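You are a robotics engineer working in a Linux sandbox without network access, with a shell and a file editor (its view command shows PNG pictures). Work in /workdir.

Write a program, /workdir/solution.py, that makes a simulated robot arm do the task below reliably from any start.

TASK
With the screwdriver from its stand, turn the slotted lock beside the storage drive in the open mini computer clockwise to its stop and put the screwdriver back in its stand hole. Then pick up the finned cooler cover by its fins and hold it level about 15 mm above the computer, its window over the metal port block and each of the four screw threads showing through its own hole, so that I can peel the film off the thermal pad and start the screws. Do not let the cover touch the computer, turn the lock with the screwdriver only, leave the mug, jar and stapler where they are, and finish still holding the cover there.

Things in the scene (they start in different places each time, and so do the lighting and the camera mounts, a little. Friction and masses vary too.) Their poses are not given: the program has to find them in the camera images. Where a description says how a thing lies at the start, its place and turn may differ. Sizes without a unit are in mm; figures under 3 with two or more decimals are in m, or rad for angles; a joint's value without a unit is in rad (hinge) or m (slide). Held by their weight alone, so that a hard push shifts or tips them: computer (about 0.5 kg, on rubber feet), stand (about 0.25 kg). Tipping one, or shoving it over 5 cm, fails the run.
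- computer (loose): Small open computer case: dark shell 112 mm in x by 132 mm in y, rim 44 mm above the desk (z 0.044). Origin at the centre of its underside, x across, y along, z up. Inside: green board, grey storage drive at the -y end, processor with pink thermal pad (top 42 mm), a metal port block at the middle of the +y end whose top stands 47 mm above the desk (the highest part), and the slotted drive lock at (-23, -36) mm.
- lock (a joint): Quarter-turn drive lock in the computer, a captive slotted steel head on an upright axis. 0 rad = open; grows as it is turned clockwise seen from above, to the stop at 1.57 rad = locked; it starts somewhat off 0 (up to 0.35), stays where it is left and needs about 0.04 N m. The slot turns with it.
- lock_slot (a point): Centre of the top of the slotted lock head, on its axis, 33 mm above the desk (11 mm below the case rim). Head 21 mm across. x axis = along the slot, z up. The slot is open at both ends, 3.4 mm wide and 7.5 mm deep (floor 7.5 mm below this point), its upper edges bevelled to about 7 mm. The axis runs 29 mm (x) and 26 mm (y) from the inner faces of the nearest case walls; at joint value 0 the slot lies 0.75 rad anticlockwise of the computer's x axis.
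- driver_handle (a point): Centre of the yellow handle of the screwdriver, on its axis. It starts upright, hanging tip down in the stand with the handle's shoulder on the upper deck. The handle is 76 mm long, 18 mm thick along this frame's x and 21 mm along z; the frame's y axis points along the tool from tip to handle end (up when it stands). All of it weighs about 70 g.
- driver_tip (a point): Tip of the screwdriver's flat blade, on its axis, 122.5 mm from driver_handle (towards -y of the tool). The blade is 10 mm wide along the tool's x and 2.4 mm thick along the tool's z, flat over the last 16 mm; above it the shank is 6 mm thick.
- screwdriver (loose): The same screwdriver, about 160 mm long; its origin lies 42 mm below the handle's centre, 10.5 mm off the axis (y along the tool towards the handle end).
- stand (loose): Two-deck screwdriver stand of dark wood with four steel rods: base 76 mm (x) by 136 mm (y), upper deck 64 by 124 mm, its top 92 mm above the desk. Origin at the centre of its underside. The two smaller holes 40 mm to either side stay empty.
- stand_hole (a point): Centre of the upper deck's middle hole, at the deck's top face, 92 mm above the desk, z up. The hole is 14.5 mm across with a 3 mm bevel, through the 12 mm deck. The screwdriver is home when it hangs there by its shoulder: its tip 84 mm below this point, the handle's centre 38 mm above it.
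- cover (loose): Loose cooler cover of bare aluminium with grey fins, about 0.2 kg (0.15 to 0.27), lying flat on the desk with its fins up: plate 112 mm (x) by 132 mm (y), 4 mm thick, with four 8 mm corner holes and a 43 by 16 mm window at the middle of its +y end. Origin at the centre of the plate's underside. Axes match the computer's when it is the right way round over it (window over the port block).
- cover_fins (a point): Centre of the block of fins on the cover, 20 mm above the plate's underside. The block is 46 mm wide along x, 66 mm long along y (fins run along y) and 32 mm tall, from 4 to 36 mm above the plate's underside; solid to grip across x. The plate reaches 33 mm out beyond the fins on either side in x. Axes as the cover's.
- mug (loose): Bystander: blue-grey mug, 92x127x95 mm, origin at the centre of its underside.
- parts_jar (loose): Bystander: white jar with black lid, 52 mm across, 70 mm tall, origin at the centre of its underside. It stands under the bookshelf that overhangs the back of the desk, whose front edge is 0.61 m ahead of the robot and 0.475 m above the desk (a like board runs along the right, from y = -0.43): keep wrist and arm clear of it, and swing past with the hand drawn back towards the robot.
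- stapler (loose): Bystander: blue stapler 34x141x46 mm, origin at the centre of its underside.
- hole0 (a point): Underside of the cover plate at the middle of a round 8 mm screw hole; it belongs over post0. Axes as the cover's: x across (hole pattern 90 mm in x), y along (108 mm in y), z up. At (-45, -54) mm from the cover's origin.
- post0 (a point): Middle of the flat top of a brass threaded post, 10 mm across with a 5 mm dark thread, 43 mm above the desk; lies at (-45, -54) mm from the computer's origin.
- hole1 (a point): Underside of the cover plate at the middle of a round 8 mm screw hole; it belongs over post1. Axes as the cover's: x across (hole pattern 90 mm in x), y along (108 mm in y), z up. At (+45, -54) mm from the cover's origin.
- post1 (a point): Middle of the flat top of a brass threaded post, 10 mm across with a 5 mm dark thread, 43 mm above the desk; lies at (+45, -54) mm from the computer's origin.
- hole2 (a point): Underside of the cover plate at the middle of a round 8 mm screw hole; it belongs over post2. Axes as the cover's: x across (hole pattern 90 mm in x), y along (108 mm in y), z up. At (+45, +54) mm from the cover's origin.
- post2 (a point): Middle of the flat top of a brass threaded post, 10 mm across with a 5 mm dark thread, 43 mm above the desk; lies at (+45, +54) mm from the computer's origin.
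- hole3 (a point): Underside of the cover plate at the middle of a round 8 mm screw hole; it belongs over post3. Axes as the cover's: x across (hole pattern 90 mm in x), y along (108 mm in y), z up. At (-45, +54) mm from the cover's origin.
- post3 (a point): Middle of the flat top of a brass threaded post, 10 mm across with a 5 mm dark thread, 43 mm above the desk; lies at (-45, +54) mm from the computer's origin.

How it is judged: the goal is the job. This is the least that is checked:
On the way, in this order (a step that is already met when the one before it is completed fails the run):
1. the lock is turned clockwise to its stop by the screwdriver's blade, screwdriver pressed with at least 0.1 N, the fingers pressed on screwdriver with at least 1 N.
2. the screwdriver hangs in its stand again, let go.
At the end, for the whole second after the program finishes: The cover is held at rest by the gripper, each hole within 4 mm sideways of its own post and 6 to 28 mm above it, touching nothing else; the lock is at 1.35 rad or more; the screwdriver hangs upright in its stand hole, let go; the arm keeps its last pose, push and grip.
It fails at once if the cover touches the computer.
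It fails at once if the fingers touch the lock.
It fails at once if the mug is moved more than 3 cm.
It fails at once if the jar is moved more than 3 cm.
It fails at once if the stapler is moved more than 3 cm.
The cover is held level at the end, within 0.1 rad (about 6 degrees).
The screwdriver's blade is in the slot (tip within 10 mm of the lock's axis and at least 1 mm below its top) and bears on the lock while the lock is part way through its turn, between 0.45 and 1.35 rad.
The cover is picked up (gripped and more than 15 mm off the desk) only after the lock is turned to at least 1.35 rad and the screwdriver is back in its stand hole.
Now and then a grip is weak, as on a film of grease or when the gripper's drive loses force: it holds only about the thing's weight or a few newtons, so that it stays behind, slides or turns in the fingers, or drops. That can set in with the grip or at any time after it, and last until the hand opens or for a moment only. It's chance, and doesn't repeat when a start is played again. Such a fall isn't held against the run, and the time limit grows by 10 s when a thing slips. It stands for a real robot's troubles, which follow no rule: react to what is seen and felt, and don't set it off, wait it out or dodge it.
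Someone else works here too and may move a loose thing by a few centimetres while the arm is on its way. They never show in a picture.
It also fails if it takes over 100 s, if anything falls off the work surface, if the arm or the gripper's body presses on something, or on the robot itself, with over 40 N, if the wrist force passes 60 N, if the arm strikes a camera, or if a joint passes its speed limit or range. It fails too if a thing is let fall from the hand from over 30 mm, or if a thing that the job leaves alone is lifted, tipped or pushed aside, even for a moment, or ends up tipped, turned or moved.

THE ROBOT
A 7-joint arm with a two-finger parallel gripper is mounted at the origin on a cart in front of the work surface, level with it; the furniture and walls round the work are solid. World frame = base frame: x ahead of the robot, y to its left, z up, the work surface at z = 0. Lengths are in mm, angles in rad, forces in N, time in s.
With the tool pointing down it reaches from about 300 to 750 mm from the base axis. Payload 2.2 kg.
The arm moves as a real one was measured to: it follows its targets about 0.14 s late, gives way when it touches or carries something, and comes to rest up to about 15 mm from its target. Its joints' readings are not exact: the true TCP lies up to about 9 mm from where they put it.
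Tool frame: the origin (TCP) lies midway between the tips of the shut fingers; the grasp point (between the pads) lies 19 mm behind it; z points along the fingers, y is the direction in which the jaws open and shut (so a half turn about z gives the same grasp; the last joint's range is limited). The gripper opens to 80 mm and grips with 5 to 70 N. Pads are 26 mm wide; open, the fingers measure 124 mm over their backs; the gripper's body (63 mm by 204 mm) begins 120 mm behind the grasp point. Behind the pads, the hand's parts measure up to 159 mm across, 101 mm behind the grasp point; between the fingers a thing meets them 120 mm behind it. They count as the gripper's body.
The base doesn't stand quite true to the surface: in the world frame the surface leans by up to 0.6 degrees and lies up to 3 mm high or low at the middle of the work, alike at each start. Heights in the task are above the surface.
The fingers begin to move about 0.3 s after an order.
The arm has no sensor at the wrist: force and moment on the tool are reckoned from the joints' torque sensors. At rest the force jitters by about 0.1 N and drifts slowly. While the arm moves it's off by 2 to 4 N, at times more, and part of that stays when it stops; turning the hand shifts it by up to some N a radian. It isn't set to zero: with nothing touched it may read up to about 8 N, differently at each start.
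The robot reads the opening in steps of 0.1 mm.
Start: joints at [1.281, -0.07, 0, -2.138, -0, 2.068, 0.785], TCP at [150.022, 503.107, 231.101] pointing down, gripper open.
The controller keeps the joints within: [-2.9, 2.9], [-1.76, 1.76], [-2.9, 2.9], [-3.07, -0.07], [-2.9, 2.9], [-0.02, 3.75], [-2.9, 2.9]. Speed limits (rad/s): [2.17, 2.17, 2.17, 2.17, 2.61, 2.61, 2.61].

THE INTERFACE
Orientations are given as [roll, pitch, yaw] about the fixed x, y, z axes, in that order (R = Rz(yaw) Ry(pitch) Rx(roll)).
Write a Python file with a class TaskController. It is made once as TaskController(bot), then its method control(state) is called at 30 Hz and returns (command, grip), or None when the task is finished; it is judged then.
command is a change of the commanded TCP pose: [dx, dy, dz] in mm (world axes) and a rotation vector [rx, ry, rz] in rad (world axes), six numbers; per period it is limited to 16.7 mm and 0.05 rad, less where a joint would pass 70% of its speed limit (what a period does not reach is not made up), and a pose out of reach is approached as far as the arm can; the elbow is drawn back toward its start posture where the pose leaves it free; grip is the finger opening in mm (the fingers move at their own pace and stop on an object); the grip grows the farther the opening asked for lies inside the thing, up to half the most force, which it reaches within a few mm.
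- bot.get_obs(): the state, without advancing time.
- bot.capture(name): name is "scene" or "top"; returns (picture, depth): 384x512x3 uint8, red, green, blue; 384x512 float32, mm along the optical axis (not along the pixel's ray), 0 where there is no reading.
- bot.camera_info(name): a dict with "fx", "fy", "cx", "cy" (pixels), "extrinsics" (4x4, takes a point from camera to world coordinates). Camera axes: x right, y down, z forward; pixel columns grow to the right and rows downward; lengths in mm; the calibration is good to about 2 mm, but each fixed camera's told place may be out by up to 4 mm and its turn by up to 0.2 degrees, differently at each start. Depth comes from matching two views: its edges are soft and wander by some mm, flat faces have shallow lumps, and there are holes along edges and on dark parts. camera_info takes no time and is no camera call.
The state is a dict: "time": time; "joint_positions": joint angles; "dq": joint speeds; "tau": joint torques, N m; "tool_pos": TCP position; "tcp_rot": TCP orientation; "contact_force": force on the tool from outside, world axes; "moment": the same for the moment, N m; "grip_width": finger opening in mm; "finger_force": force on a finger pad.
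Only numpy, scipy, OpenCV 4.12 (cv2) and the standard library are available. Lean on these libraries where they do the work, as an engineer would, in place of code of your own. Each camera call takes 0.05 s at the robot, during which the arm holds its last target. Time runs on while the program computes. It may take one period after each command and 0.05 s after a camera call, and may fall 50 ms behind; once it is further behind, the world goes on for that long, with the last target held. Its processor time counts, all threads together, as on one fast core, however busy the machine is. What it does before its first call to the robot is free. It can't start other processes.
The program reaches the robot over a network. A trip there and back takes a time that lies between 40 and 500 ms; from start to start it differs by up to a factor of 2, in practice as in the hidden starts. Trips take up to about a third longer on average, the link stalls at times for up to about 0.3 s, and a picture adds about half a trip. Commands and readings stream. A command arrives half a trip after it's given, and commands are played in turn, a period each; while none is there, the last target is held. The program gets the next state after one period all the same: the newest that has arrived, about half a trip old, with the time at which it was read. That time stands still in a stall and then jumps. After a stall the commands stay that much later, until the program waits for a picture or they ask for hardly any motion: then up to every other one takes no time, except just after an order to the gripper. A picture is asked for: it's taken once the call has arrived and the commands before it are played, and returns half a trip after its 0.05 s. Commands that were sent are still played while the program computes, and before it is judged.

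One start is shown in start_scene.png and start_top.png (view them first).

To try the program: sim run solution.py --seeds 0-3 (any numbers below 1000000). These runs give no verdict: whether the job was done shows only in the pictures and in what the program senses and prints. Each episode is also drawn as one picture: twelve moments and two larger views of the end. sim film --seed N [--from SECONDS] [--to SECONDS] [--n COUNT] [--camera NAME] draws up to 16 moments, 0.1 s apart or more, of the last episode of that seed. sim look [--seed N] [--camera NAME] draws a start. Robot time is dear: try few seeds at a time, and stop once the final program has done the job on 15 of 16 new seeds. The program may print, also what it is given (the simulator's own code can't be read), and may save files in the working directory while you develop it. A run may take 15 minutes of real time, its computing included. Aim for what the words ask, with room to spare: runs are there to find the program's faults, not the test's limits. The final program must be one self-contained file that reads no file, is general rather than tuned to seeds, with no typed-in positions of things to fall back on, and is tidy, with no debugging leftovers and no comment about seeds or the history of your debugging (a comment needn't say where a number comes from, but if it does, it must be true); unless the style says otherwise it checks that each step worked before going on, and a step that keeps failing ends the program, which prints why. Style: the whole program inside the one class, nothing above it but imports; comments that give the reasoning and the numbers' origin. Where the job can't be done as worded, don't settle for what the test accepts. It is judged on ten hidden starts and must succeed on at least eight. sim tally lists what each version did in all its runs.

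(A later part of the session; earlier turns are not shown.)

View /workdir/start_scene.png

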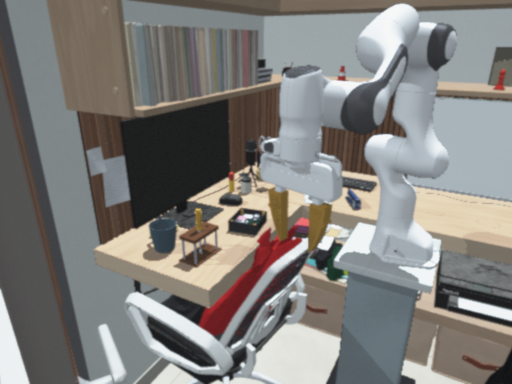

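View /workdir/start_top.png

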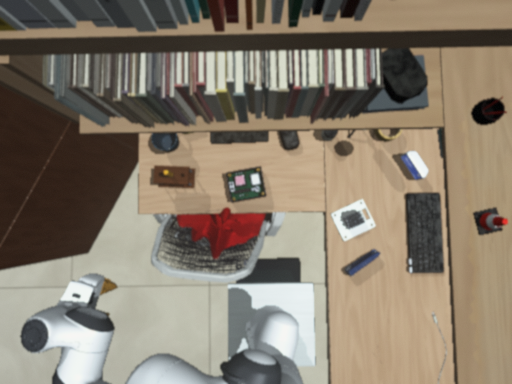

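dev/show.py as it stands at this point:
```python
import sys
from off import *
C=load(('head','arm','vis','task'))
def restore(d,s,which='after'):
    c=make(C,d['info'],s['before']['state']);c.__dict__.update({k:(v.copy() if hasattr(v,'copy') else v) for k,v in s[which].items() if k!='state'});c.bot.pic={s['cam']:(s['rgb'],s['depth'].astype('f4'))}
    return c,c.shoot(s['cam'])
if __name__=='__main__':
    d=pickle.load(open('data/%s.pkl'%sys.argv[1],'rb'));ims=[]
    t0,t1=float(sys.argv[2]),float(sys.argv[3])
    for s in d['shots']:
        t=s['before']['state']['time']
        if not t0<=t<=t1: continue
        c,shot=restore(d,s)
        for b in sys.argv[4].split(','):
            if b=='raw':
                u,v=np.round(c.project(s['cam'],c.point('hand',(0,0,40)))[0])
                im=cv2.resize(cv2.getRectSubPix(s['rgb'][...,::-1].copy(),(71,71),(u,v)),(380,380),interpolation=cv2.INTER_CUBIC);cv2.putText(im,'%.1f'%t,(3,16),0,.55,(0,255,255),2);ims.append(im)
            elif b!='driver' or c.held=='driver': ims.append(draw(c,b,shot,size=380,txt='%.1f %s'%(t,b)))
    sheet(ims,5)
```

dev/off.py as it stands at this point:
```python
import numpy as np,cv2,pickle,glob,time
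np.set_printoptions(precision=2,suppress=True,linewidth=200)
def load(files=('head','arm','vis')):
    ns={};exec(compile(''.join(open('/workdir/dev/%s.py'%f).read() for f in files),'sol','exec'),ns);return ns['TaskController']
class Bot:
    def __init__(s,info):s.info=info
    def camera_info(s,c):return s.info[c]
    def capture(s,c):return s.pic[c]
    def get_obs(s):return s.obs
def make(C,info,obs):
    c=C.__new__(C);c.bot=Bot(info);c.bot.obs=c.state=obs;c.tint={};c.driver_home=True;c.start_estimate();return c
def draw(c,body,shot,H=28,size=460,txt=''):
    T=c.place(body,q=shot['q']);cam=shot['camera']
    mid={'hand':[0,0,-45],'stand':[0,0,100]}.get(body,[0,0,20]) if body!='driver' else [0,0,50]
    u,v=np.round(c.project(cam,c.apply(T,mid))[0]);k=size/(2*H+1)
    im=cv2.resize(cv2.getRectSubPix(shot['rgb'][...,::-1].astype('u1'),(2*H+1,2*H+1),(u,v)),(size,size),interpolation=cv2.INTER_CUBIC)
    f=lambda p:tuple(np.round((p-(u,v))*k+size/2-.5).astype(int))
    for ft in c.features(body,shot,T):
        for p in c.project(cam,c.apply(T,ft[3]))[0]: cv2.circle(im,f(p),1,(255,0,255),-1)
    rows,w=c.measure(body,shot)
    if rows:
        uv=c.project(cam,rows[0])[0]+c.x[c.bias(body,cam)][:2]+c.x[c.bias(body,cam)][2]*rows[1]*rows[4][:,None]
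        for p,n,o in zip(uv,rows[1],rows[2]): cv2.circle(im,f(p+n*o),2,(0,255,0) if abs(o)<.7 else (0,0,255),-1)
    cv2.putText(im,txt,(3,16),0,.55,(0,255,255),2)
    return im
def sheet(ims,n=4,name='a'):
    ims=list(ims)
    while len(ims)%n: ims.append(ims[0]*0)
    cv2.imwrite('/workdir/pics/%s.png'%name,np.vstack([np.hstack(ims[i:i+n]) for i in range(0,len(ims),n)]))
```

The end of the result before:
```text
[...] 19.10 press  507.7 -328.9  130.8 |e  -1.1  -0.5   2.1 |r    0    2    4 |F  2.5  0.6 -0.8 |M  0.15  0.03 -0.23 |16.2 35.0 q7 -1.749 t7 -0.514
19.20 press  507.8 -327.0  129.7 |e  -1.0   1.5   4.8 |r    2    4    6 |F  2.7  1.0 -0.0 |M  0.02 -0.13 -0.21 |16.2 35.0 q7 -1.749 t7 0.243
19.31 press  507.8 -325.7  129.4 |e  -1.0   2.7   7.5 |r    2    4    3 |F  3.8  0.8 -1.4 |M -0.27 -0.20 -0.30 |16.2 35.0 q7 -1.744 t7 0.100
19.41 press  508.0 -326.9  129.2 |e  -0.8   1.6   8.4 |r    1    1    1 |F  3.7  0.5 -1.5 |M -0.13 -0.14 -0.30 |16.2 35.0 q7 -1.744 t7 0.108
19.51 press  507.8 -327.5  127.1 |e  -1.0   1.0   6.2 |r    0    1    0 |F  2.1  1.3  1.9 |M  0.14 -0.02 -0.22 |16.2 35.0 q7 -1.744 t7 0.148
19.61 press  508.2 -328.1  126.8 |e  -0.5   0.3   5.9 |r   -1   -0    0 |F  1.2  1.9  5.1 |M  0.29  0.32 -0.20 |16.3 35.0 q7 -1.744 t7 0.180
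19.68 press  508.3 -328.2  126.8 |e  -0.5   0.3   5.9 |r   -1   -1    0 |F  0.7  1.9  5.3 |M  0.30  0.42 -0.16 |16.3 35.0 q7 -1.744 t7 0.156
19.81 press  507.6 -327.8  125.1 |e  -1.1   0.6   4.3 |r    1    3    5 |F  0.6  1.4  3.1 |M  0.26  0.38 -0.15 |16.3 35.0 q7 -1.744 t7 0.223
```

```bash
cd /workdir; cat > dev/jlog.py <<'E'
import pickle,sys,numpy as np
d=pickle.load(open('data/%s.pkl'%sys.argv[1],'rb'))
a,b,k=float(sys.argv[2]),float(sys.argv[3]),int(sys.argv[4]);q0=None
for tag,s,p,R,g in d['log'][::k]:
    if a<=s['time']<=b:
        q=np.array(s['joint_positions']);t=np.array(s['tau'])
        if q0 is None: q0=q;t0=t*[0,1,1,1,1,1,0];print(q0.round(2),t.round(2))
        f=lambda v,w,n:' '.join('%*.*f'%(w,n,x) for x in v)
        print('%5.2f'%s['time'],'e',f(s['hand'][:3,3]-p,5,1),'|q',f((q-q0)*1e3,5,1),'|tau',f(t-t0,5,2))
E
python3 dev/jlog.py r47895 9.5 12.3 2; python3 dev/jlog.py r31063 9.8 12.4 3;python3 dev/jlog.py r66492 10.2 12.6 3; cat dev/k5.py
```

```text
[ 0.6   0.29 -0.02 -2.01 -0.01  2.3  -0.2 ] [  1.81 -40.19   1.87  22.36  -0.25   3.21   0.13]
 9.53 e  -0.4   0.8   0.6 |q   0.0   0.0   0.0   0.0   0.0   0.0   0.0 |tau  1.81  0.00  0.00  0.00  0.00  0.00  0.13
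 9.58 e  -0.4   0.8  -1.5 |q  -0.0   3.6   0.0  -0.9   0.0   4.2  -0.0 |tau  0.33  0.56 -1.17 -0.72  0.43 -0.20  0.29
 9.62 e  -0.4   0.8  -2.3 |q  -0.0   5.0   0.0  -1.2  -0.0   5.8  -0.0 |tau  0.22  1.19 -1.09 -1.21  0.72 -0.37  0.19
 9.62 e  -0.4   0.8  -2.3 |q  -0.0   5.0   0.0  -1.2  -0.0   5.8  -0.0 |tau  0.22  1.19 -1.09 -1.21  0.72 -0.37  0.19
 9.78 e   0.3   0.7  -2.8 |q  -1.5   5.9   0.0  -1.7   2.1   9.0  -0.1 |tau -1.50 -0.45 -1.96 -1.21  1.63 -0.36 -0.37
 9.85 e   1.2  -0.2  -2.7 |q  -4.0   5.8   0.0  -1.7   3.7   9.8  -1.1 |tau -1.63 -2.07 -2.12 -0.45  1.64 -0.09 -0.41
 9.93 e   2.2  -1.4  -2.5 |q  -7.1   5.5  -0.0  -1.7   5.6  10.1  -3.2 |tau -0.03 -2.90 -0.80  0.57  1.49  0.15 -0.41
 9.99 e   2.8  -2.1  -2.2 |q  -8.6   5.0   0.0  -1.7   5.6  10.1  -4.0 |tau  0.73 -2.31  0.06 -0.11  1.37 -0.02 -0.45
10.04 e   2.9  -2.0  -2.0 |q  -8.6   4.7   0.1  -1.7   5.6  10.1  -4.0 |tau -0.05 -2.06 -0.69 -0.35  1.54 -0.20 -0.34
10.12 e   2.8  -1.6  -1.7 |q  -8.6   4.2   0.6  -1.7   5.6  10.2  -4.0 |tau  1.69 -2.76  0.70 -0.03  1.17 -0.53 -0.37
10.18 e   2.0  -0.5  -1.5 |q  -8.6   3.7   2.8  -1.7   5.6   9.8  -4.0 |tau  1.54 -2.40  0.23 -0.08  1.17 -0.72 -0.06
10.26 e   0.6   1.1  -1.3 |q  -8.6   3.1   6.1  -1.7   5.6   8.5  -3.8 |tau  1.53 -2.63 -0.13  0.14  1.35 -0.63  0.39
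10.32 e  -0.3   2.3  -1.0 |q  -8.6   2.7   8.4  -1.7   5.6   7.8  -1.2 |tau  1.81 -2.34  0.10 -0.46  1.36 -0.76  0.32
10.38 e  -1.2   3.4  -0.8 |q  -8.6   2.2  10.6  -1.7   5.6   7.2   1.2 |tau  1.46 -2.00 -0.28 -0.59  1.40 -0.80  0.37
10.45 e  -1.7   4.1  -0.6 |q  -8.6   1.7  12.0  -1.7   5.6   6.8   2.7 |tau  1.57 -2.06 -0.24 -0.62  1.17 -0.81  0.30
10.50 e  -1.8   4.2  -0.4 |q  -8.6   1.4  12.1  -1.7   5.6   6.5   3.1 |tau  1.20 -2.40 -0.72 -0.16  0.70 -0.67  0.26
10.57 e  -1.7   4.2  -0.2 |q  -8.6   1.1  12.1  -1.7   5.6   6.3   3.1 |tau  1.54 -2.25 -0.80 -0.17 -0.26 -0.60  0.17
10.64 e  -1.4   3.8  -0.1 |q  -8.6   0.9  12.0  -1.7   2.8   6.3   3.1 |tau  0.77 -2.29 -1.33 -0.55 -0.15 -0.36 -0.01
10.72 e  -0.5   2.6   0.0 |q  -8.6   0.7  10.2  -1.7   1.4   6.4   2.7 |tau -1.03 -2.08 -2.41 -0.93 -0.03 -0.10 -0.41
10.78 e   0.8   1.0   0.1 |q  -8.6   0.6   6.9  -1.7   1.4   7.1  -0.8 |tau -0.86 -2.13 -1.91 -0.55  0.04 -0.05 -0.35
10.85 e   2.5  -1.2   0.2 |q  -8.6   0.6   2.5  -1.7   1.4   7.7  -4.9 |tau  0.00 -1.86 -0.83 -0.39  0.03  0.00 -0.51
10.92 e   3.8  -3.0   0.2 |q  -8.9   0.6  -0.7  -1.7   1.4   7.9  -7.6 |tau  0.47 -2.19 -0.42 -0.56  0.33 -0.02 -0.40
10.98 e   4.4  -4.0   0.2 |q -10.0   0.6  -1.5  -1.7   1.4   7.9  -8.2 |tau  0.59 -1.93 -0.12 -0.72  1.16 -0.07 -0.41
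11.05 e   4.7  -4.4   0.2 |q -11.0   0.6  -1.5  -1.7   2.3   7.9  -8.2 |tau  0.82 -1.93  0.24 -0.67  1.51 -0.09 -0.24
11.12 e   4.4  -4.0   0.2 |q -11.1   0.6  -1.1  -1.8   3.7   7.9  -8.2 |tau  1.74 -1.38  0.81 -1.22  1.58 -0.22  0.22
11.18 e   3.4  -2.6   0.2 |q -11.1   0.5   1.6  -1.9   3.8   7.9  -6.4 |tau  2.43 -1.63  0.91 -1.08  1.53 -0.19  0.32
11.25 e   1.6  -0.0   0.2 |q -11.1   0.4   6.5  -2.1   3.8   7.9  -1.8 |tau  1.21 -1.02 -0.50 -1.23  1.63 -0.27  0.35
11.32 e  -0.3   2.6   0.1 |q -11.1   0.2  11.5  -2.5   3.8   7.9   2.2 |tau  2.19 -1.04  0.22 -1.00  1.50 -0.17  0.20
11.38 e  -1.7   4.5   0.1 |q -11.1  -0.1  15.2  -2.9   3.8   7.9   5.0 |tau  1.46 -1.51 -0.38 -0.74  1.48 -0.09  0.27
11.45 e  -2.5   5.4   0.1 |q -11.1  -0.4  17.2  -3.3   3.8   7.9   6.5 |tau  1.28 -1.39 -0.56 -0.73  1.54 -0.12  0.29
11.53 e  -2.9   5.6   0.1 |q -11.1  -0.7  17.7  -3.8   3.8   7.9   7.1 |tau  1.75 -1.69 -0.08 -0.61  1.29 -0.10  0.28
11.59 e  -2.9   5.5   0.1 |q -11.1  -1.0  17.6  -4.1   3.8   7.9   7.1 |tau  0.16 -1.89 -1.65 -0.64  0.48 -0.02 -0.09
11.65 e  -2.5   4.6   0.1 |q -11.1  -1.2  16.1  -4.5   3.8   7.9   6.9 |tau -0.18 -1.83 -1.80 -0.68 -0.10 -0.08 -0.54
11.72 e  -0.8   2.0   0.1 |q -11.1  -1.4  11.2  -4.8   3.8   8.0   1.7 |tau -0.33 -1.18 -1.42 -1.46 -0.00 -0.26 -0.39
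11.78 e   0.8  -0.6   0.1 |q -11.1  -1.5   6.5  -5.0   3.8   8.1  -2.9 |tau  0.49 -0.83 -0.42 -1.91  0.04 -0.42 -0.40
11.85 e   2.4  -3.0   0.1 |q -11.1  -1.5   2.1  -5.1   3.8   8.1  -6.7 |tau -0.16 -1.65 -1.02 -1.24  0.06 -0.17 -0.35
11.93 e   3.3  -4.5   0.0 |q -11.1  -1.5  -0.7  -5.2   3.8   8.2  -9.0 |tau -0.23 -0.86 -1.13 -1.52  0.01 -0.29 -0.41
11.97 e   3.5  -4.9   0.0 |q -11.1  -1.5  -1.5  -5.3   3.8   8.2  -9.6 |tau  0.05 -0.89 -1.02 -1.71 -0.09 -0.37 -0.28
12.04 e   3.4  -4.8  -0.0 |q -11.1  -1.6  -1.2  -5.4   3.8   8.2  -9.6 |tau  1.81 -1.08  0.29 -1.66  0.05 -0.34  0.11
12.12 e   2.4  -3.4  -0.1 |q -11.1  -1.7   1.4  -5.7   3.8   8.4  -8.5 |tau  2.08 -2.49  0.34 -0.41  0.80 -0.03  0.47
12.19 e   0.5  -0.6  -0.1 |q -11.1  -1.8   6.7  -5.8   3.8   8.4  -3.0 |tau  1.88 -1.28  0.13 -1.39  1.49 -0.29  0.36
12.25 e  -1.0   1.5  -0.7 |q -11.1  -1.9  10.8  -6.1   3.8   8.5   1.1 |tau  1.35 -1.94 -0.47 -0.83  1.52 -0.10  0.38
[ 0.6   0.35  0.   -1.9  -0.02  2.26 -0.44] [-2.000e-02 -4.156e+01 -4.300e-01  2.270e+01 -2.000e-01  3.460e+00
  1.200e-01]
 9.81 e   0.0   0.8   6.5 |q   0.0   0.0   0.0   0.0   0.0   0.0   0.0 |tau -0.02  0.00  0.00  0.00  0.00  0.00  0.12
 9.92 e   0.0   0.8   0.7 |q   0.0   8.5  -0.0  -3.6   0.0  11.8   0.0 |tau -0.57  0.52  0.08 -0.30  0.82  0.10 -0.11
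10.02 e   0.0   0.8  -2.1 |q   0.0  12.6  -0.0  -5.0  -0.0  17.1  -0.0 |tau -1.11 -1.67 -0.02  1.43  1.04  0.78 -0.33
10.12 e   0.2   1.0  -2.4 |q   0.0  13.0  -0.0  -5.7  -0.0  19.1   0.0 |tau -1.75 -2.50 -0.65  0.09  0.83  0.06 -0.47
10.23 e   0.6   1.3  -2.1 |q   0.0  12.7  -0.0  -5.7   0.0  20.6   0.0 |tau -0.97 -3.11  0.13  0.58  1.07  0.21 -0.37
10.32 e   0.8   1.4  -1.8 |q   0.0  12.3  -0.0  -5.7   0.0  21.1  -0.0 |tau -0.87 -2.80  0.18  0.27  1.08  0.17 -0.39
10.43 e   0.9   1.5  -1.5 |q   0.0  11.7  -0.0  -5.7   0.0  21.2   0.0 |tau -1.01 -3.06 -0.01  0.42  1.10  0.20 -0.38
10.51 e   1.0   1.5  -1.2 |q   0.0  11.4  -0.0  -5.7  -0.0  21.2   0.0 |tau -1.48 -2.99 -0.45  0.25  1.01  0.09 -0.44
10.62 e   1.1   1.6  -0.9 |q   0.0  10.8  -0.0  -5.7   0.0  21.2  -0.0 |tau -1.35 -2.90 -0.34  0.11  0.97 -0.05 -0.39
10.72 e   1.2   1.7  -0.6 |q   0.0  10.4  -0.0  -5.7   0.0  21.2  -0.0 |tau -1.17 -2.46 -0.21 -0.19  1.07 -0.17 -0.40
10.82 e   1.3   1.7  -0.4 |q   0.0  10.0  -0.0  -5.7   0.0  21.2  -0.0 |tau -1.28 -2.41 -0.31 -0.25  1.08 -0.22 -0.40
10.93 e   1.3   1.7  -0.2 |q   0.0   9.7  -0.0  -5.8  -0.0  21.2  -0.0 |tau -1.52 -2.70 -0.53 -0.15  0.99 -0.37 -0.39
11.02 e   1.2   1.7  -0.2 |q   0.0   9.4  -0.0  -6.1   0.0  21.2  -0.0 |tau -1.35 -2.79 -0.42 -0.12  1.01 -0.54 -0.39
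11.13 e   1.0   1.5  -0.2 |q   0.0   8.8  -0.0  -6.9   0.0  21.2   0.0 |tau -1.45 -3.02 -0.45  0.29  1.05 -0.50 -0.39
11.22 e   0.6   1.3  -0.2 |q   0.0   8.3  -0.0  -7.5  -0.0  20.4  -0.0 |tau -1.47 -3.53 -0.47  0.67  1.12 -0.34 -0.37
11.30 e   0.2   1.0  -0.1 |q   0.0   7.8   0.0  -7.8   0.0  18.8  -0.0 |tau -1.78 -3.79 -0.80  1.12  1.06 -0.12 -0.37
11.43 e  -0.2   0.7   0.0 |q   0.0   6.9  -0.0  -8.4  -0.0  17.5   0.0 |tau -1.79 -3.78 -0.74  1.03  1.04 -0.12 -0.36
11.53 e  -0.4   0.6   0.1 |q   0.0   6.4  -0.0  -8.9   0.1  17.5  -0.0 |tau -1.88 -3.71 -0.85  0.89  1.05  0.38 -0.36
11.60 e  -0.3   0.7   0.2 |q  -0.0   6.2  -0.0  -9.2   0.4  17.9   0.0 |tau -1.83 -3.47 -0.87  0.68  1.06  0.34 -0.38
11.72 e  -0.2   0.8   0.2 |q   0.0   6.0  -0.0  -9.6   0.8  18.9  -0.0 |tau -1.61 -3.41 -0.61  0.53  1.10  0.24 -0.37
11.82 e  -0.3   0.9   0.2 |q  -0.0   5.9  -0.0  -9.9   1.0  19.4  -0.0 |tau -1.55 -3.46 -0.57  0.56  1.12  0.28 -0.42
11.93 e  -0.3   0.9   0.1 |q   0.0   5.9  -0.0 -10.1   1.3  19.7  -0.0 |tau -1.39 -3.45 -0.48  0.38  1.17  0.14 -0.38
12.03 e  -0.3   0.9   0.0 |q   0.0   5.9  -0.0 -10.4   1.5  19.9   0.0 |tau -1.21 -3.60 -0.25  0.60  1.21  0.26 -0.37
12.12 e  -0.4   0.9   0.0 |q   0.0   5.8  -0.0 -10.6   1.7  20.1  -0.0 |tau -1.24 -3.54 -0.30  0.41  1.17  0.09 -0.40
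12.23 e  -0.4   0.9  -0.0 |q   0.0   5.7  -0.0 -10.8   1.8  20.2   0.0 |tau -1.37 -3.52 -0.34  0.46  1.20  0.15 -0.38
12.32 e  -0.4   1.0   0.0 |q   0.0   5.6  -0.0 -10.9   1.9  20.4  -0.0 |tau -1.80 -3.37 -0.79  0.33  1.04  0.12 -0.39
[ 0.16  0.09 -0.22 -2.28  0.01  2.38 -0.87] [ -1.18 -30.86   0.36  19.53   1.42   2.54  -0.47]
10.29 e  -0.3  -0.0   3.0 |q   0.0   0.0   0.0   0.0   0.0   0.0   0.0 |tau -1.18  0.00  0.00  0.00  0.00  0.00 -0.47
10.39 e  -0.2  -0.2  -1.4 |q  -7.7   8.4   7.6  -2.0   1.1   9.7  -0.8 |tau -1.69 -1.25 -0.60  1.03 -0.41  0.40 -0.25
10.47 e  -0.1  -0.4  -2.9 |q -12.3  11.6  12.1  -2.4   1.1  13.2  -0.8 |tau -1.69 -0.69 -0.73  1.11 -1.40  0.64  0.24
10.59 e   0.5  -0.4  -3.0 |q -17.6  11.9  17.3  -2.8   1.1  16.1  -0.8 |tau -2.17 -2.52 -1.01  0.80 -1.73  0.39  0.36
10.70 e   1.1  -0.4  -2.9 |q -23.2  11.9  22.8  -2.8   1.1  18.1  -0.8 |tau -1.62 -2.91 -0.35  0.75 -1.75  0.32  0.32
10.80 e   1.4  -0.3  -2.7 |q -29.0  11.6  28.6  -2.8   1.0  18.8  -0.8 |tau -1.54 -2.73 -0.27  0.53 -1.78  0.19  0.33
10.90 e   1.5  -0.2  -2.4 |q -35.1  11.0  34.6  -2.8   0.6  18.8  -0.8 |tau -1.72 -2.38 -0.46  0.23 -1.82 -0.38  0.36
11.00 e   1.4  -0.2  -2.1 |q -41.0  10.0  40.5  -2.8   0.2  17.8  -0.8 |tau -1.68 -2.51 -0.38  0.22 -1.80 -0.50  0.37
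11.08 e   1.2  -0.1  -1.7 |q -45.8   9.0  45.2  -2.8  -0.4  16.6  -0.8 |tau -1.66 -2.54 -0.40  0.13 -1.79 -0.58  0.35
11.20 e   1.1  -0.1  -1.2 |q -52.2   7.6  51.5  -2.8  -1.3  15.3  -0.5 |tau -1.61 -2.52 -0.22 -0.06 -1.82 -0.57  0.40
11.30 e   1.1  -0.1  -0.8 |q -57.1   6.6  56.4  -2.8  -2.1  14.5   0.1 |tau -1.25 -3.05  0.03  0.57 -1.75 -0.45  0.40
11.39 e   1.0  -0.2  -0.5 |q -60.9   5.9  60.1  -2.8  -2.9  14.0   0.9 |tau -1.44 -2.93 -0.01  0.47 -1.73 -0.43  0.35
11.49 e   1.1  -0.2  -0.3 |q -65.3   5.4  64.5  -2.8  -3.7  13.8   1.8 |tau -1.61 -3.40 -0.42  0.98 -1.73 -0.21  0.37
11.59 e   1.1  -0.2  -0.2 |q -69.9   5.1  69.2  -2.8  -4.7  13.7   3.0 |tau -1.62 -3.28 -0.29  0.91 -1.69 -0.14  0.46
11.68 e   1.1  -0.2  -0.1 |q -74.0   4.9  73.4  -2.8  -5.7  13.7   4.2 |tau -1.64 -3.43 -0.31  0.90 -1.72  0.22  0.40
11.78 e   1.2  -0.3   0.1 |q -78.5   4.6  77.8  -2.8  -6.9  13.9   5.7 |tau -1.53 -3.27 -0.16  0.80 -1.73  0.50  0.43
11.89 e   1.4  -0.5   0.2 |q -83.2   4.3  82.4  -2.8  -8.0  14.5   7.0 |tau -1.62 -3.55 -0.23  0.90 -1.68  0.51  0.43
11.98 e   1.5  -0.5   0.3 |q -87.0   4.1  86.2  -2.9  -8.8  14.6   8.0 |tau -1.73 -3.48 -0.28  0.70 -1.77  0.38  0.39
12.08 e   1.4  -0.5   0.3 |q -91.0   3.8  90.3  -3.2  -9.6  14.7   9.0 |tau -1.64 -3.45 -0.23  0.74 -1.71  0.41  0.40
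12.20 e   1.2  -0.5   0.2 |q -95.5   3.4  94.8  -3.8 -10.4  14.8  10.0 |tau -1.88 -3.40 -0.43  0.75 -1.70  0.38  0.39
12.29 e   1.0  -0.5   0.2 |q -98.9   3.0  98.2  -4.3 -10.9  14.9  10.7 |tau -1.65 -3.29 -0.18  0.43 -1.71  0.31  0.44
12.40 e   0.8  -0.5   0.2 |q -102.8   2.6 102.1  -4.9 -11.5  14.9  11.3 |tau -1.48 -3.01 -0.04  0.37 -1.74  0.27  0.36
12.47 e   0.7  -0.5   0.1 |q -105.4   2.3 104.7  -5.4 -11.9  15.3  11.7 |tau -1.49 -3.32  0.05  0.68 -1.68  0.36  0.39
12.58 e   0.6  -0.5  -0.4 |q -109.0   2.0 108.3  -5.8 -12.4  15.5  12.2 |tau -1.80 -3.36 -0.26  0.57 -1.74  0.31  0.45
from k2 import *
np.set_printoptions(precision=2)
D=[]
for f,lag in (('data/e4.pkl',7),):
    log=pickle.load(open(f,'rb'))['log'];Qt=sim(log,.021,np.array([0,1,1,1,1,1,0]))
    Q=np.array([l[1]['joint_positions'] for l in log]);V=np.array([l[1]['dq'] for l in log]);t=np.array([l[1]['time'] for l in log])
    V=(np.roll(Q,-2,0)-np.roll(Q,2,0))/(np.roll(t,-2)-np.roll(t,2)+1e-9)[:,None]
    Vt=np.gradient(Qt,axis=0)*30
    for i in range(200,len(log)-10):
        if abs(t[i+2]-t[i-10]-12/30)<.04: D.append((Qt[i-lag]-Q[i],V[i],Q[i],Vt[i-lag],np.abs(V[i+2]-V[i-2])))
S,V,Q,Vt,Ac=[np.array(x) for x in zip(*D)]
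print(len(S),Q.mean(0))
for j in range(7):
    m=(abs(V[:,j])>.012)&(Ac[:,j]<.01)
    o=[k for k in range(7) if k!=j and k!=(2 if j!=2 else -1)]
    S2=S.copy()
    if j in(0,2): o=[k for k in range(7) if k!=j]
    else: S2[:,0]+=S2[:,2]
    X=np.c_[np.sign(V[m,j]),np.ones(m.sum()),V[m,j]*1000,S2[m][:,o]*1000]
    c=np.linalg.lstsq(X,S[m,j]*1000,rcond=None)[0];r=np.zeros(7);r[o]=-c[3:];r[j]=1
    print(j,m.sum(),c[:3],r,np.std(X@c-S[m,j]*1000).round(2))
for ref in (107,312):
    F=frames(Q.mean(0));J=jac(Q.mean(0),F[-1][:3,3]+ref*F[-1][:3,2]);J[:3]/=1000
    K=np.diag([40,30,50,25,35,25,10.])+400*J[:3].T@J[:3]+15*J[3:].T@J[3:];print(K/np.diag(K)[:,None])
from scipy.optimize import least_squares
Fs=[frames(q) for q in Q]
J0=np.array([jac(q,F[-1][:3,3]) for q,F in zip(Q,Fs)]);J1=np.array([jac(q,F[-1][:3,3]+F[-1][:3,2]) for q,F in zip(Q,Fs)])-J0
M=(abs(V)>.012)&(Ac<.01)
def res(x,Kq,show=False):
    J=J0+x[2]*J1;J[:,:3]/=1000
    K=np.diag(Kq)+x[0]*J[:,:3].transpose(0,2,1)@J[:,:3]+x[1]*J[:,3:].transpose(0,2,1)@J[:,3:]
    T=(K@S[...,None])[...,0];o=[];cs=[]
    for j in range(7):
        m=M[:,j];X=np.c_[np.sign(V[m,j]),np.ones(m.sum()),V[m,j]];c=np.linalg.lstsq(X,T[m,j],rcond=None)[0]
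        o.append((X@c-T[m,j])/K[m,j,j]*1000);cs.append(np.r_[c,o[-1].std(),K[:,j,j].mean()])
    if show: print(np.array(cs).T)
    return np.concatenate(o)
Kq=np.array([40,30,50,25,35,25,10.])
r=least_squares(lambda x:res(x,Kq),[300,10,107]);print(r.x);res(r.x,Kq,1)
r=least_squares(lambda x:res(x,np.r_[x[3:7],35,x[7:]]),[300,10,107,40,30,50,25,25,10]);x=r.x;print(x);res(x,np.r_[x[3:7],35,x[7:]],1)
```

```bash
cd /workdir/dev; cat > t9.py <<'E'
from show import *
ims=[]
for a in sys.argv[1:]:
    n,t=a.split(':');d=pickle.load(open('../data/%s.pkl'%n,'rb'))
    s=min([s for s in d['shots'] if s['cam']=='scene'],key=lambda s:abs(s['before']['state']['time']-float(t)))
    c,shot=restore(d,s,'before');ims.append(draw(c,'cover',shot,H=30,size=480,txt=a))
    x,P=c.x.copy(),c.P.copy();print(a,c.refine('cover',shot),(c.x-x)[c.SLIP],c.search('cover',shot,c.place('cover'),np.outer(np.arange(-12,13,3),(0,0,1.))))
sheet(ims,4)
E
python3 t9.py r31063:46.5 r31063:51.3 r31063:52.2 r96831:38.5 r96831:44.9 r96831:63 r47895:55.8 r47895:61.2
```

View /workdir/pics/a.png

```text
r31063:46.5 0.9354838709677419 [-0.28 -0.05 -0.07 -0.   -0.    0.  ] [-0.04  0.27  0.66  0.86  0.87  0.71  0.43  0.25  0.14]
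r31063:51.3 0.875 [-0.02 -0.01 -0.01 -0.   -0.   -0.  ] [0.16 0.39 0.64 0.79 0.81 0.67 0.43 0.26 0.13]
r31063:52.2 0.875 [-0.02 -0.01  0.01 -0.   -0.   -0.  ] [0.17 0.41 0.64 0.79 0.8  0.67 0.42 0.25 0.13]
r96831:38.5 1.0 [ 0.05 -0.02  0.07 -0.    0.    0.  ] [0.32 0.46 0.72 0.88 0.9  0.78 0.55 0.39 0.32]
r96831:44.9 0.6 [-0.22  0.01  0.09  0.    0.   -0.  ] [0.25 0.33 0.34 0.33 0.28 0.23 0.11 0.11 0.12]
r96831:63 0.56 [-0.18 -0.01  0.05  0.    0.    0.  ] [0.21 0.25 0.29 0.28 0.25 0.2  0.13 0.12 0.11]
r47895:55.8 1.0 [ 0.35  0.11  0.02 -0.    0.    0.  ] [0.25 0.51 0.77 0.9  0.92 0.84 0.54 0.24 0.02]
r47895:61.2 0.6 [-0.44 -0.01  0.01 -0.    0.    0.  ] [ 0.27  0.52  0.61  0.61  0.58  0.53  0.37  0.18 -0.11]
```

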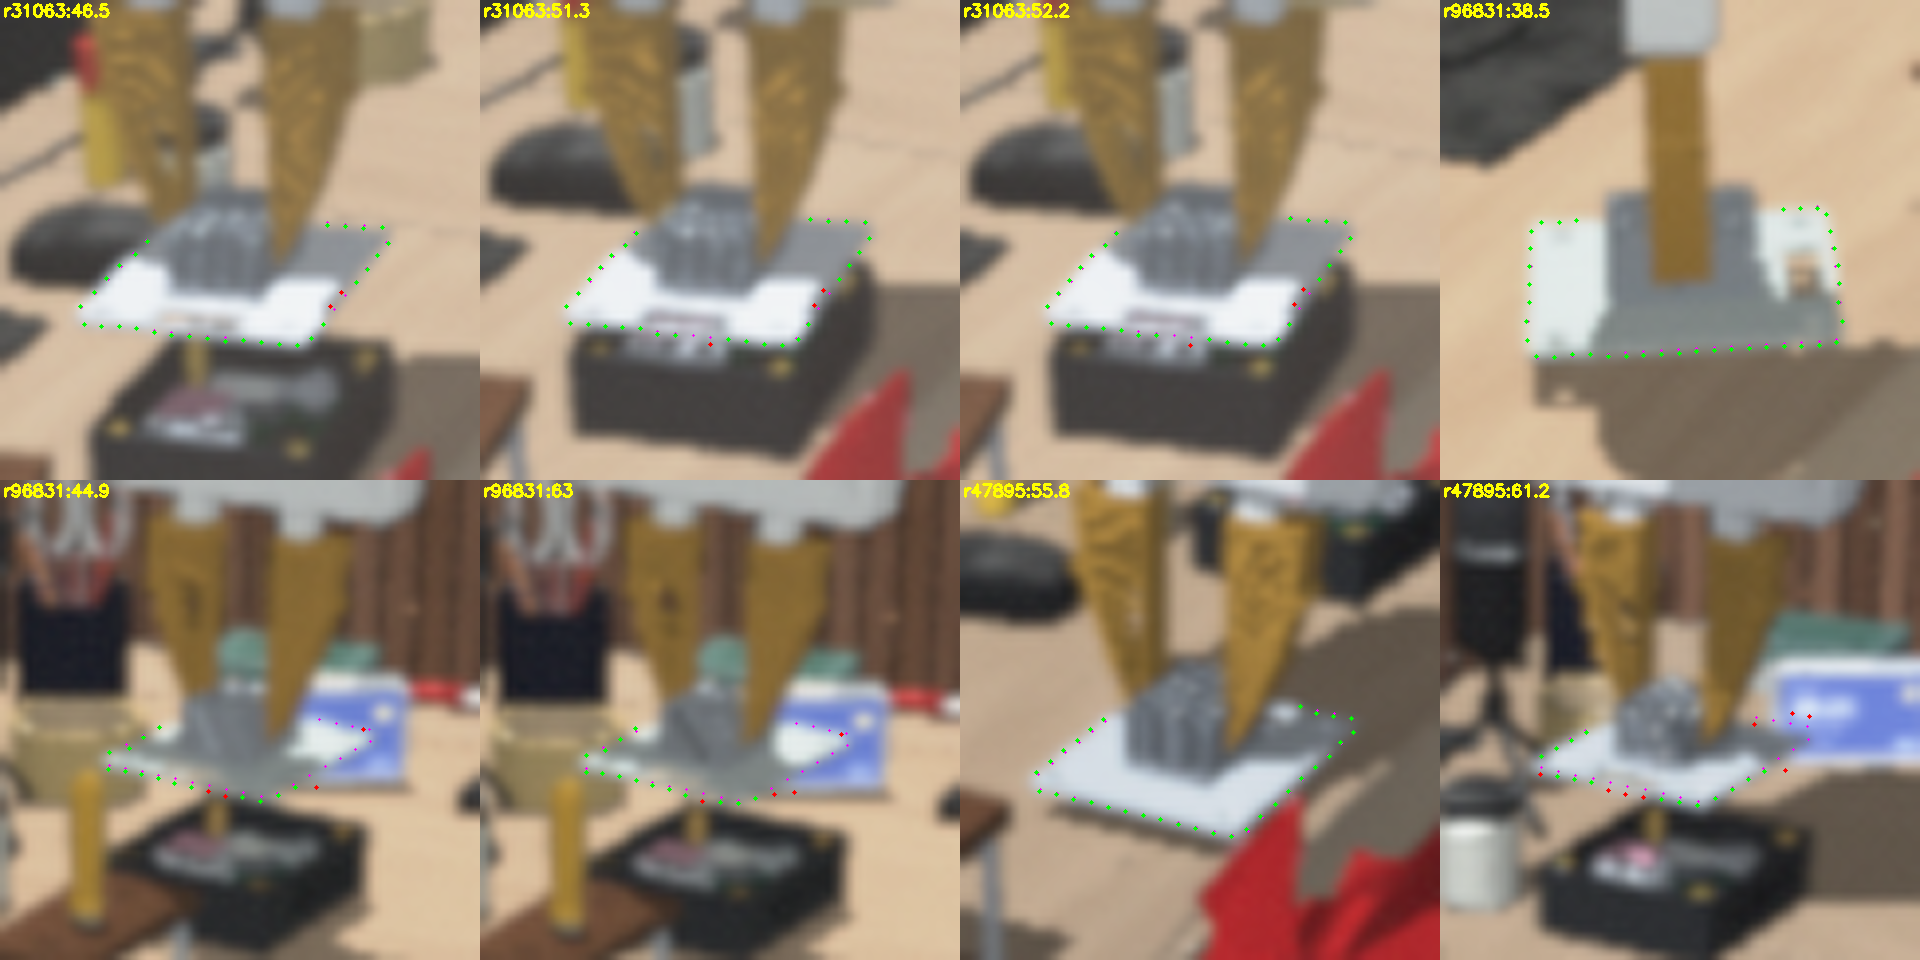

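```bash
cd /workdir; cat > dev/ed.py <<'E'
class F:
    def __init__(s,n): s.p='/workdir/dev/%s.py'%n;s.t=open(s.p).read()
    def sub(s,a,b,new):
        assert s.t.count(a)==1,(a,s.t.count(a));i=s.t.index(a);j=s.t.index(b,i) if b else len(s.t);s.t=s.t[:i]+new+s.t[j:];s.save()
    def rep(s,a,b):
        assert s.t.count(a)==1,(a,s.t.count(a));s.t=s.t.replace(a,b);s.save()
    def save(s): open(s.p,'w').write(s.t)
E
cd dev; cat > t10.py <<'E'
from show import *
for n in 'r31063 r96831 r47895 r66492'.split():
    d=pickle.load(open('../data/%s.pkl'%n,'rb'))
    for s in d['shots']:
        if s['cam']!='top' or s['after']['held']: continue
        c,shot=restore(d,s);c.note=lambda*a:0
        if c.lock_angle(shot) is None: continue
        L=c.LOCK.copy();o=[]
        for dz in(-3,0,3,5,8): c.LOCK=L+(0,0,dz);o.append(c.lock_angle(shot))
        print(n,'%.0f'%c.state['time'],c.x[22:25],np.array(o,float))
E
python3 t10.py
```

```text
r31063 0 [506.8  101.68   0.16] [0.07 0.05 0.04 0.03 0.01]
r31063 3 [507.05 100.8    0.16] [0.29 0.27 0.25 0.24 0.22]
r31063 5 [505.52 100.12   0.16] [0.06 0.05 0.04 0.03 0.01]
r31063 33 [505.45  99.62   0.16] [1.52 1.52 1.52 1.52 1.53]
r96831 0 [ 534.48 -286.63   -0.1 ] [0.31 0.28 0.25 0.23 0.21]
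r96831 3 [ 535.91 -291.09   -0.1 ] [0.31 0.28 0.25 0.24 0.21]
r96831 5 [ 534.46 -291.29   -0.1 ] [0.32 0.29 0.26 0.25 0.22]
r96831 31 [ 534.45 -292.39   -0.1 ] [1.72 1.67 1.61 1.57 1.51]
r47895 0 [ 543.74 -219.36   -0.04] [0.12 0.1  0.07 0.05 0.02]
r47895 3 [ 544.17 -222.78   -0.04] [0.13 0.11 0.08 0.06 0.03]
r47895 5 [ 543.65 -223.28   -0.04] [0.13 0.1  0.08 0.06 0.03]
r47895 49 [ 559.09 -232.69   -0.05] [1.65 1.6  1.56 1.52 1.48]
r66492 0 [515.75 328.54   0.05] [0.18 0.18 0.19 0.2  0.19]
r66492 4 [514.63 328.97   0.05] [0.74 0.75 0.77 0.78 0.8 ]
r66492 6 [513.02 329.24   0.05] [0.74 0.75 0.77 0.78 0.79]
r66492 37 [499.82 350.51   0.05] [1.37 1.42 1.47 1.51 1.55]
r66492 59 [499.79 350.83   0.05] [1.39 1.44 1.49 1.52 1.56]
r66492 86 [499.31 350.65   0.04] [1.38 1.44 1.48 1.52 1.56]
```

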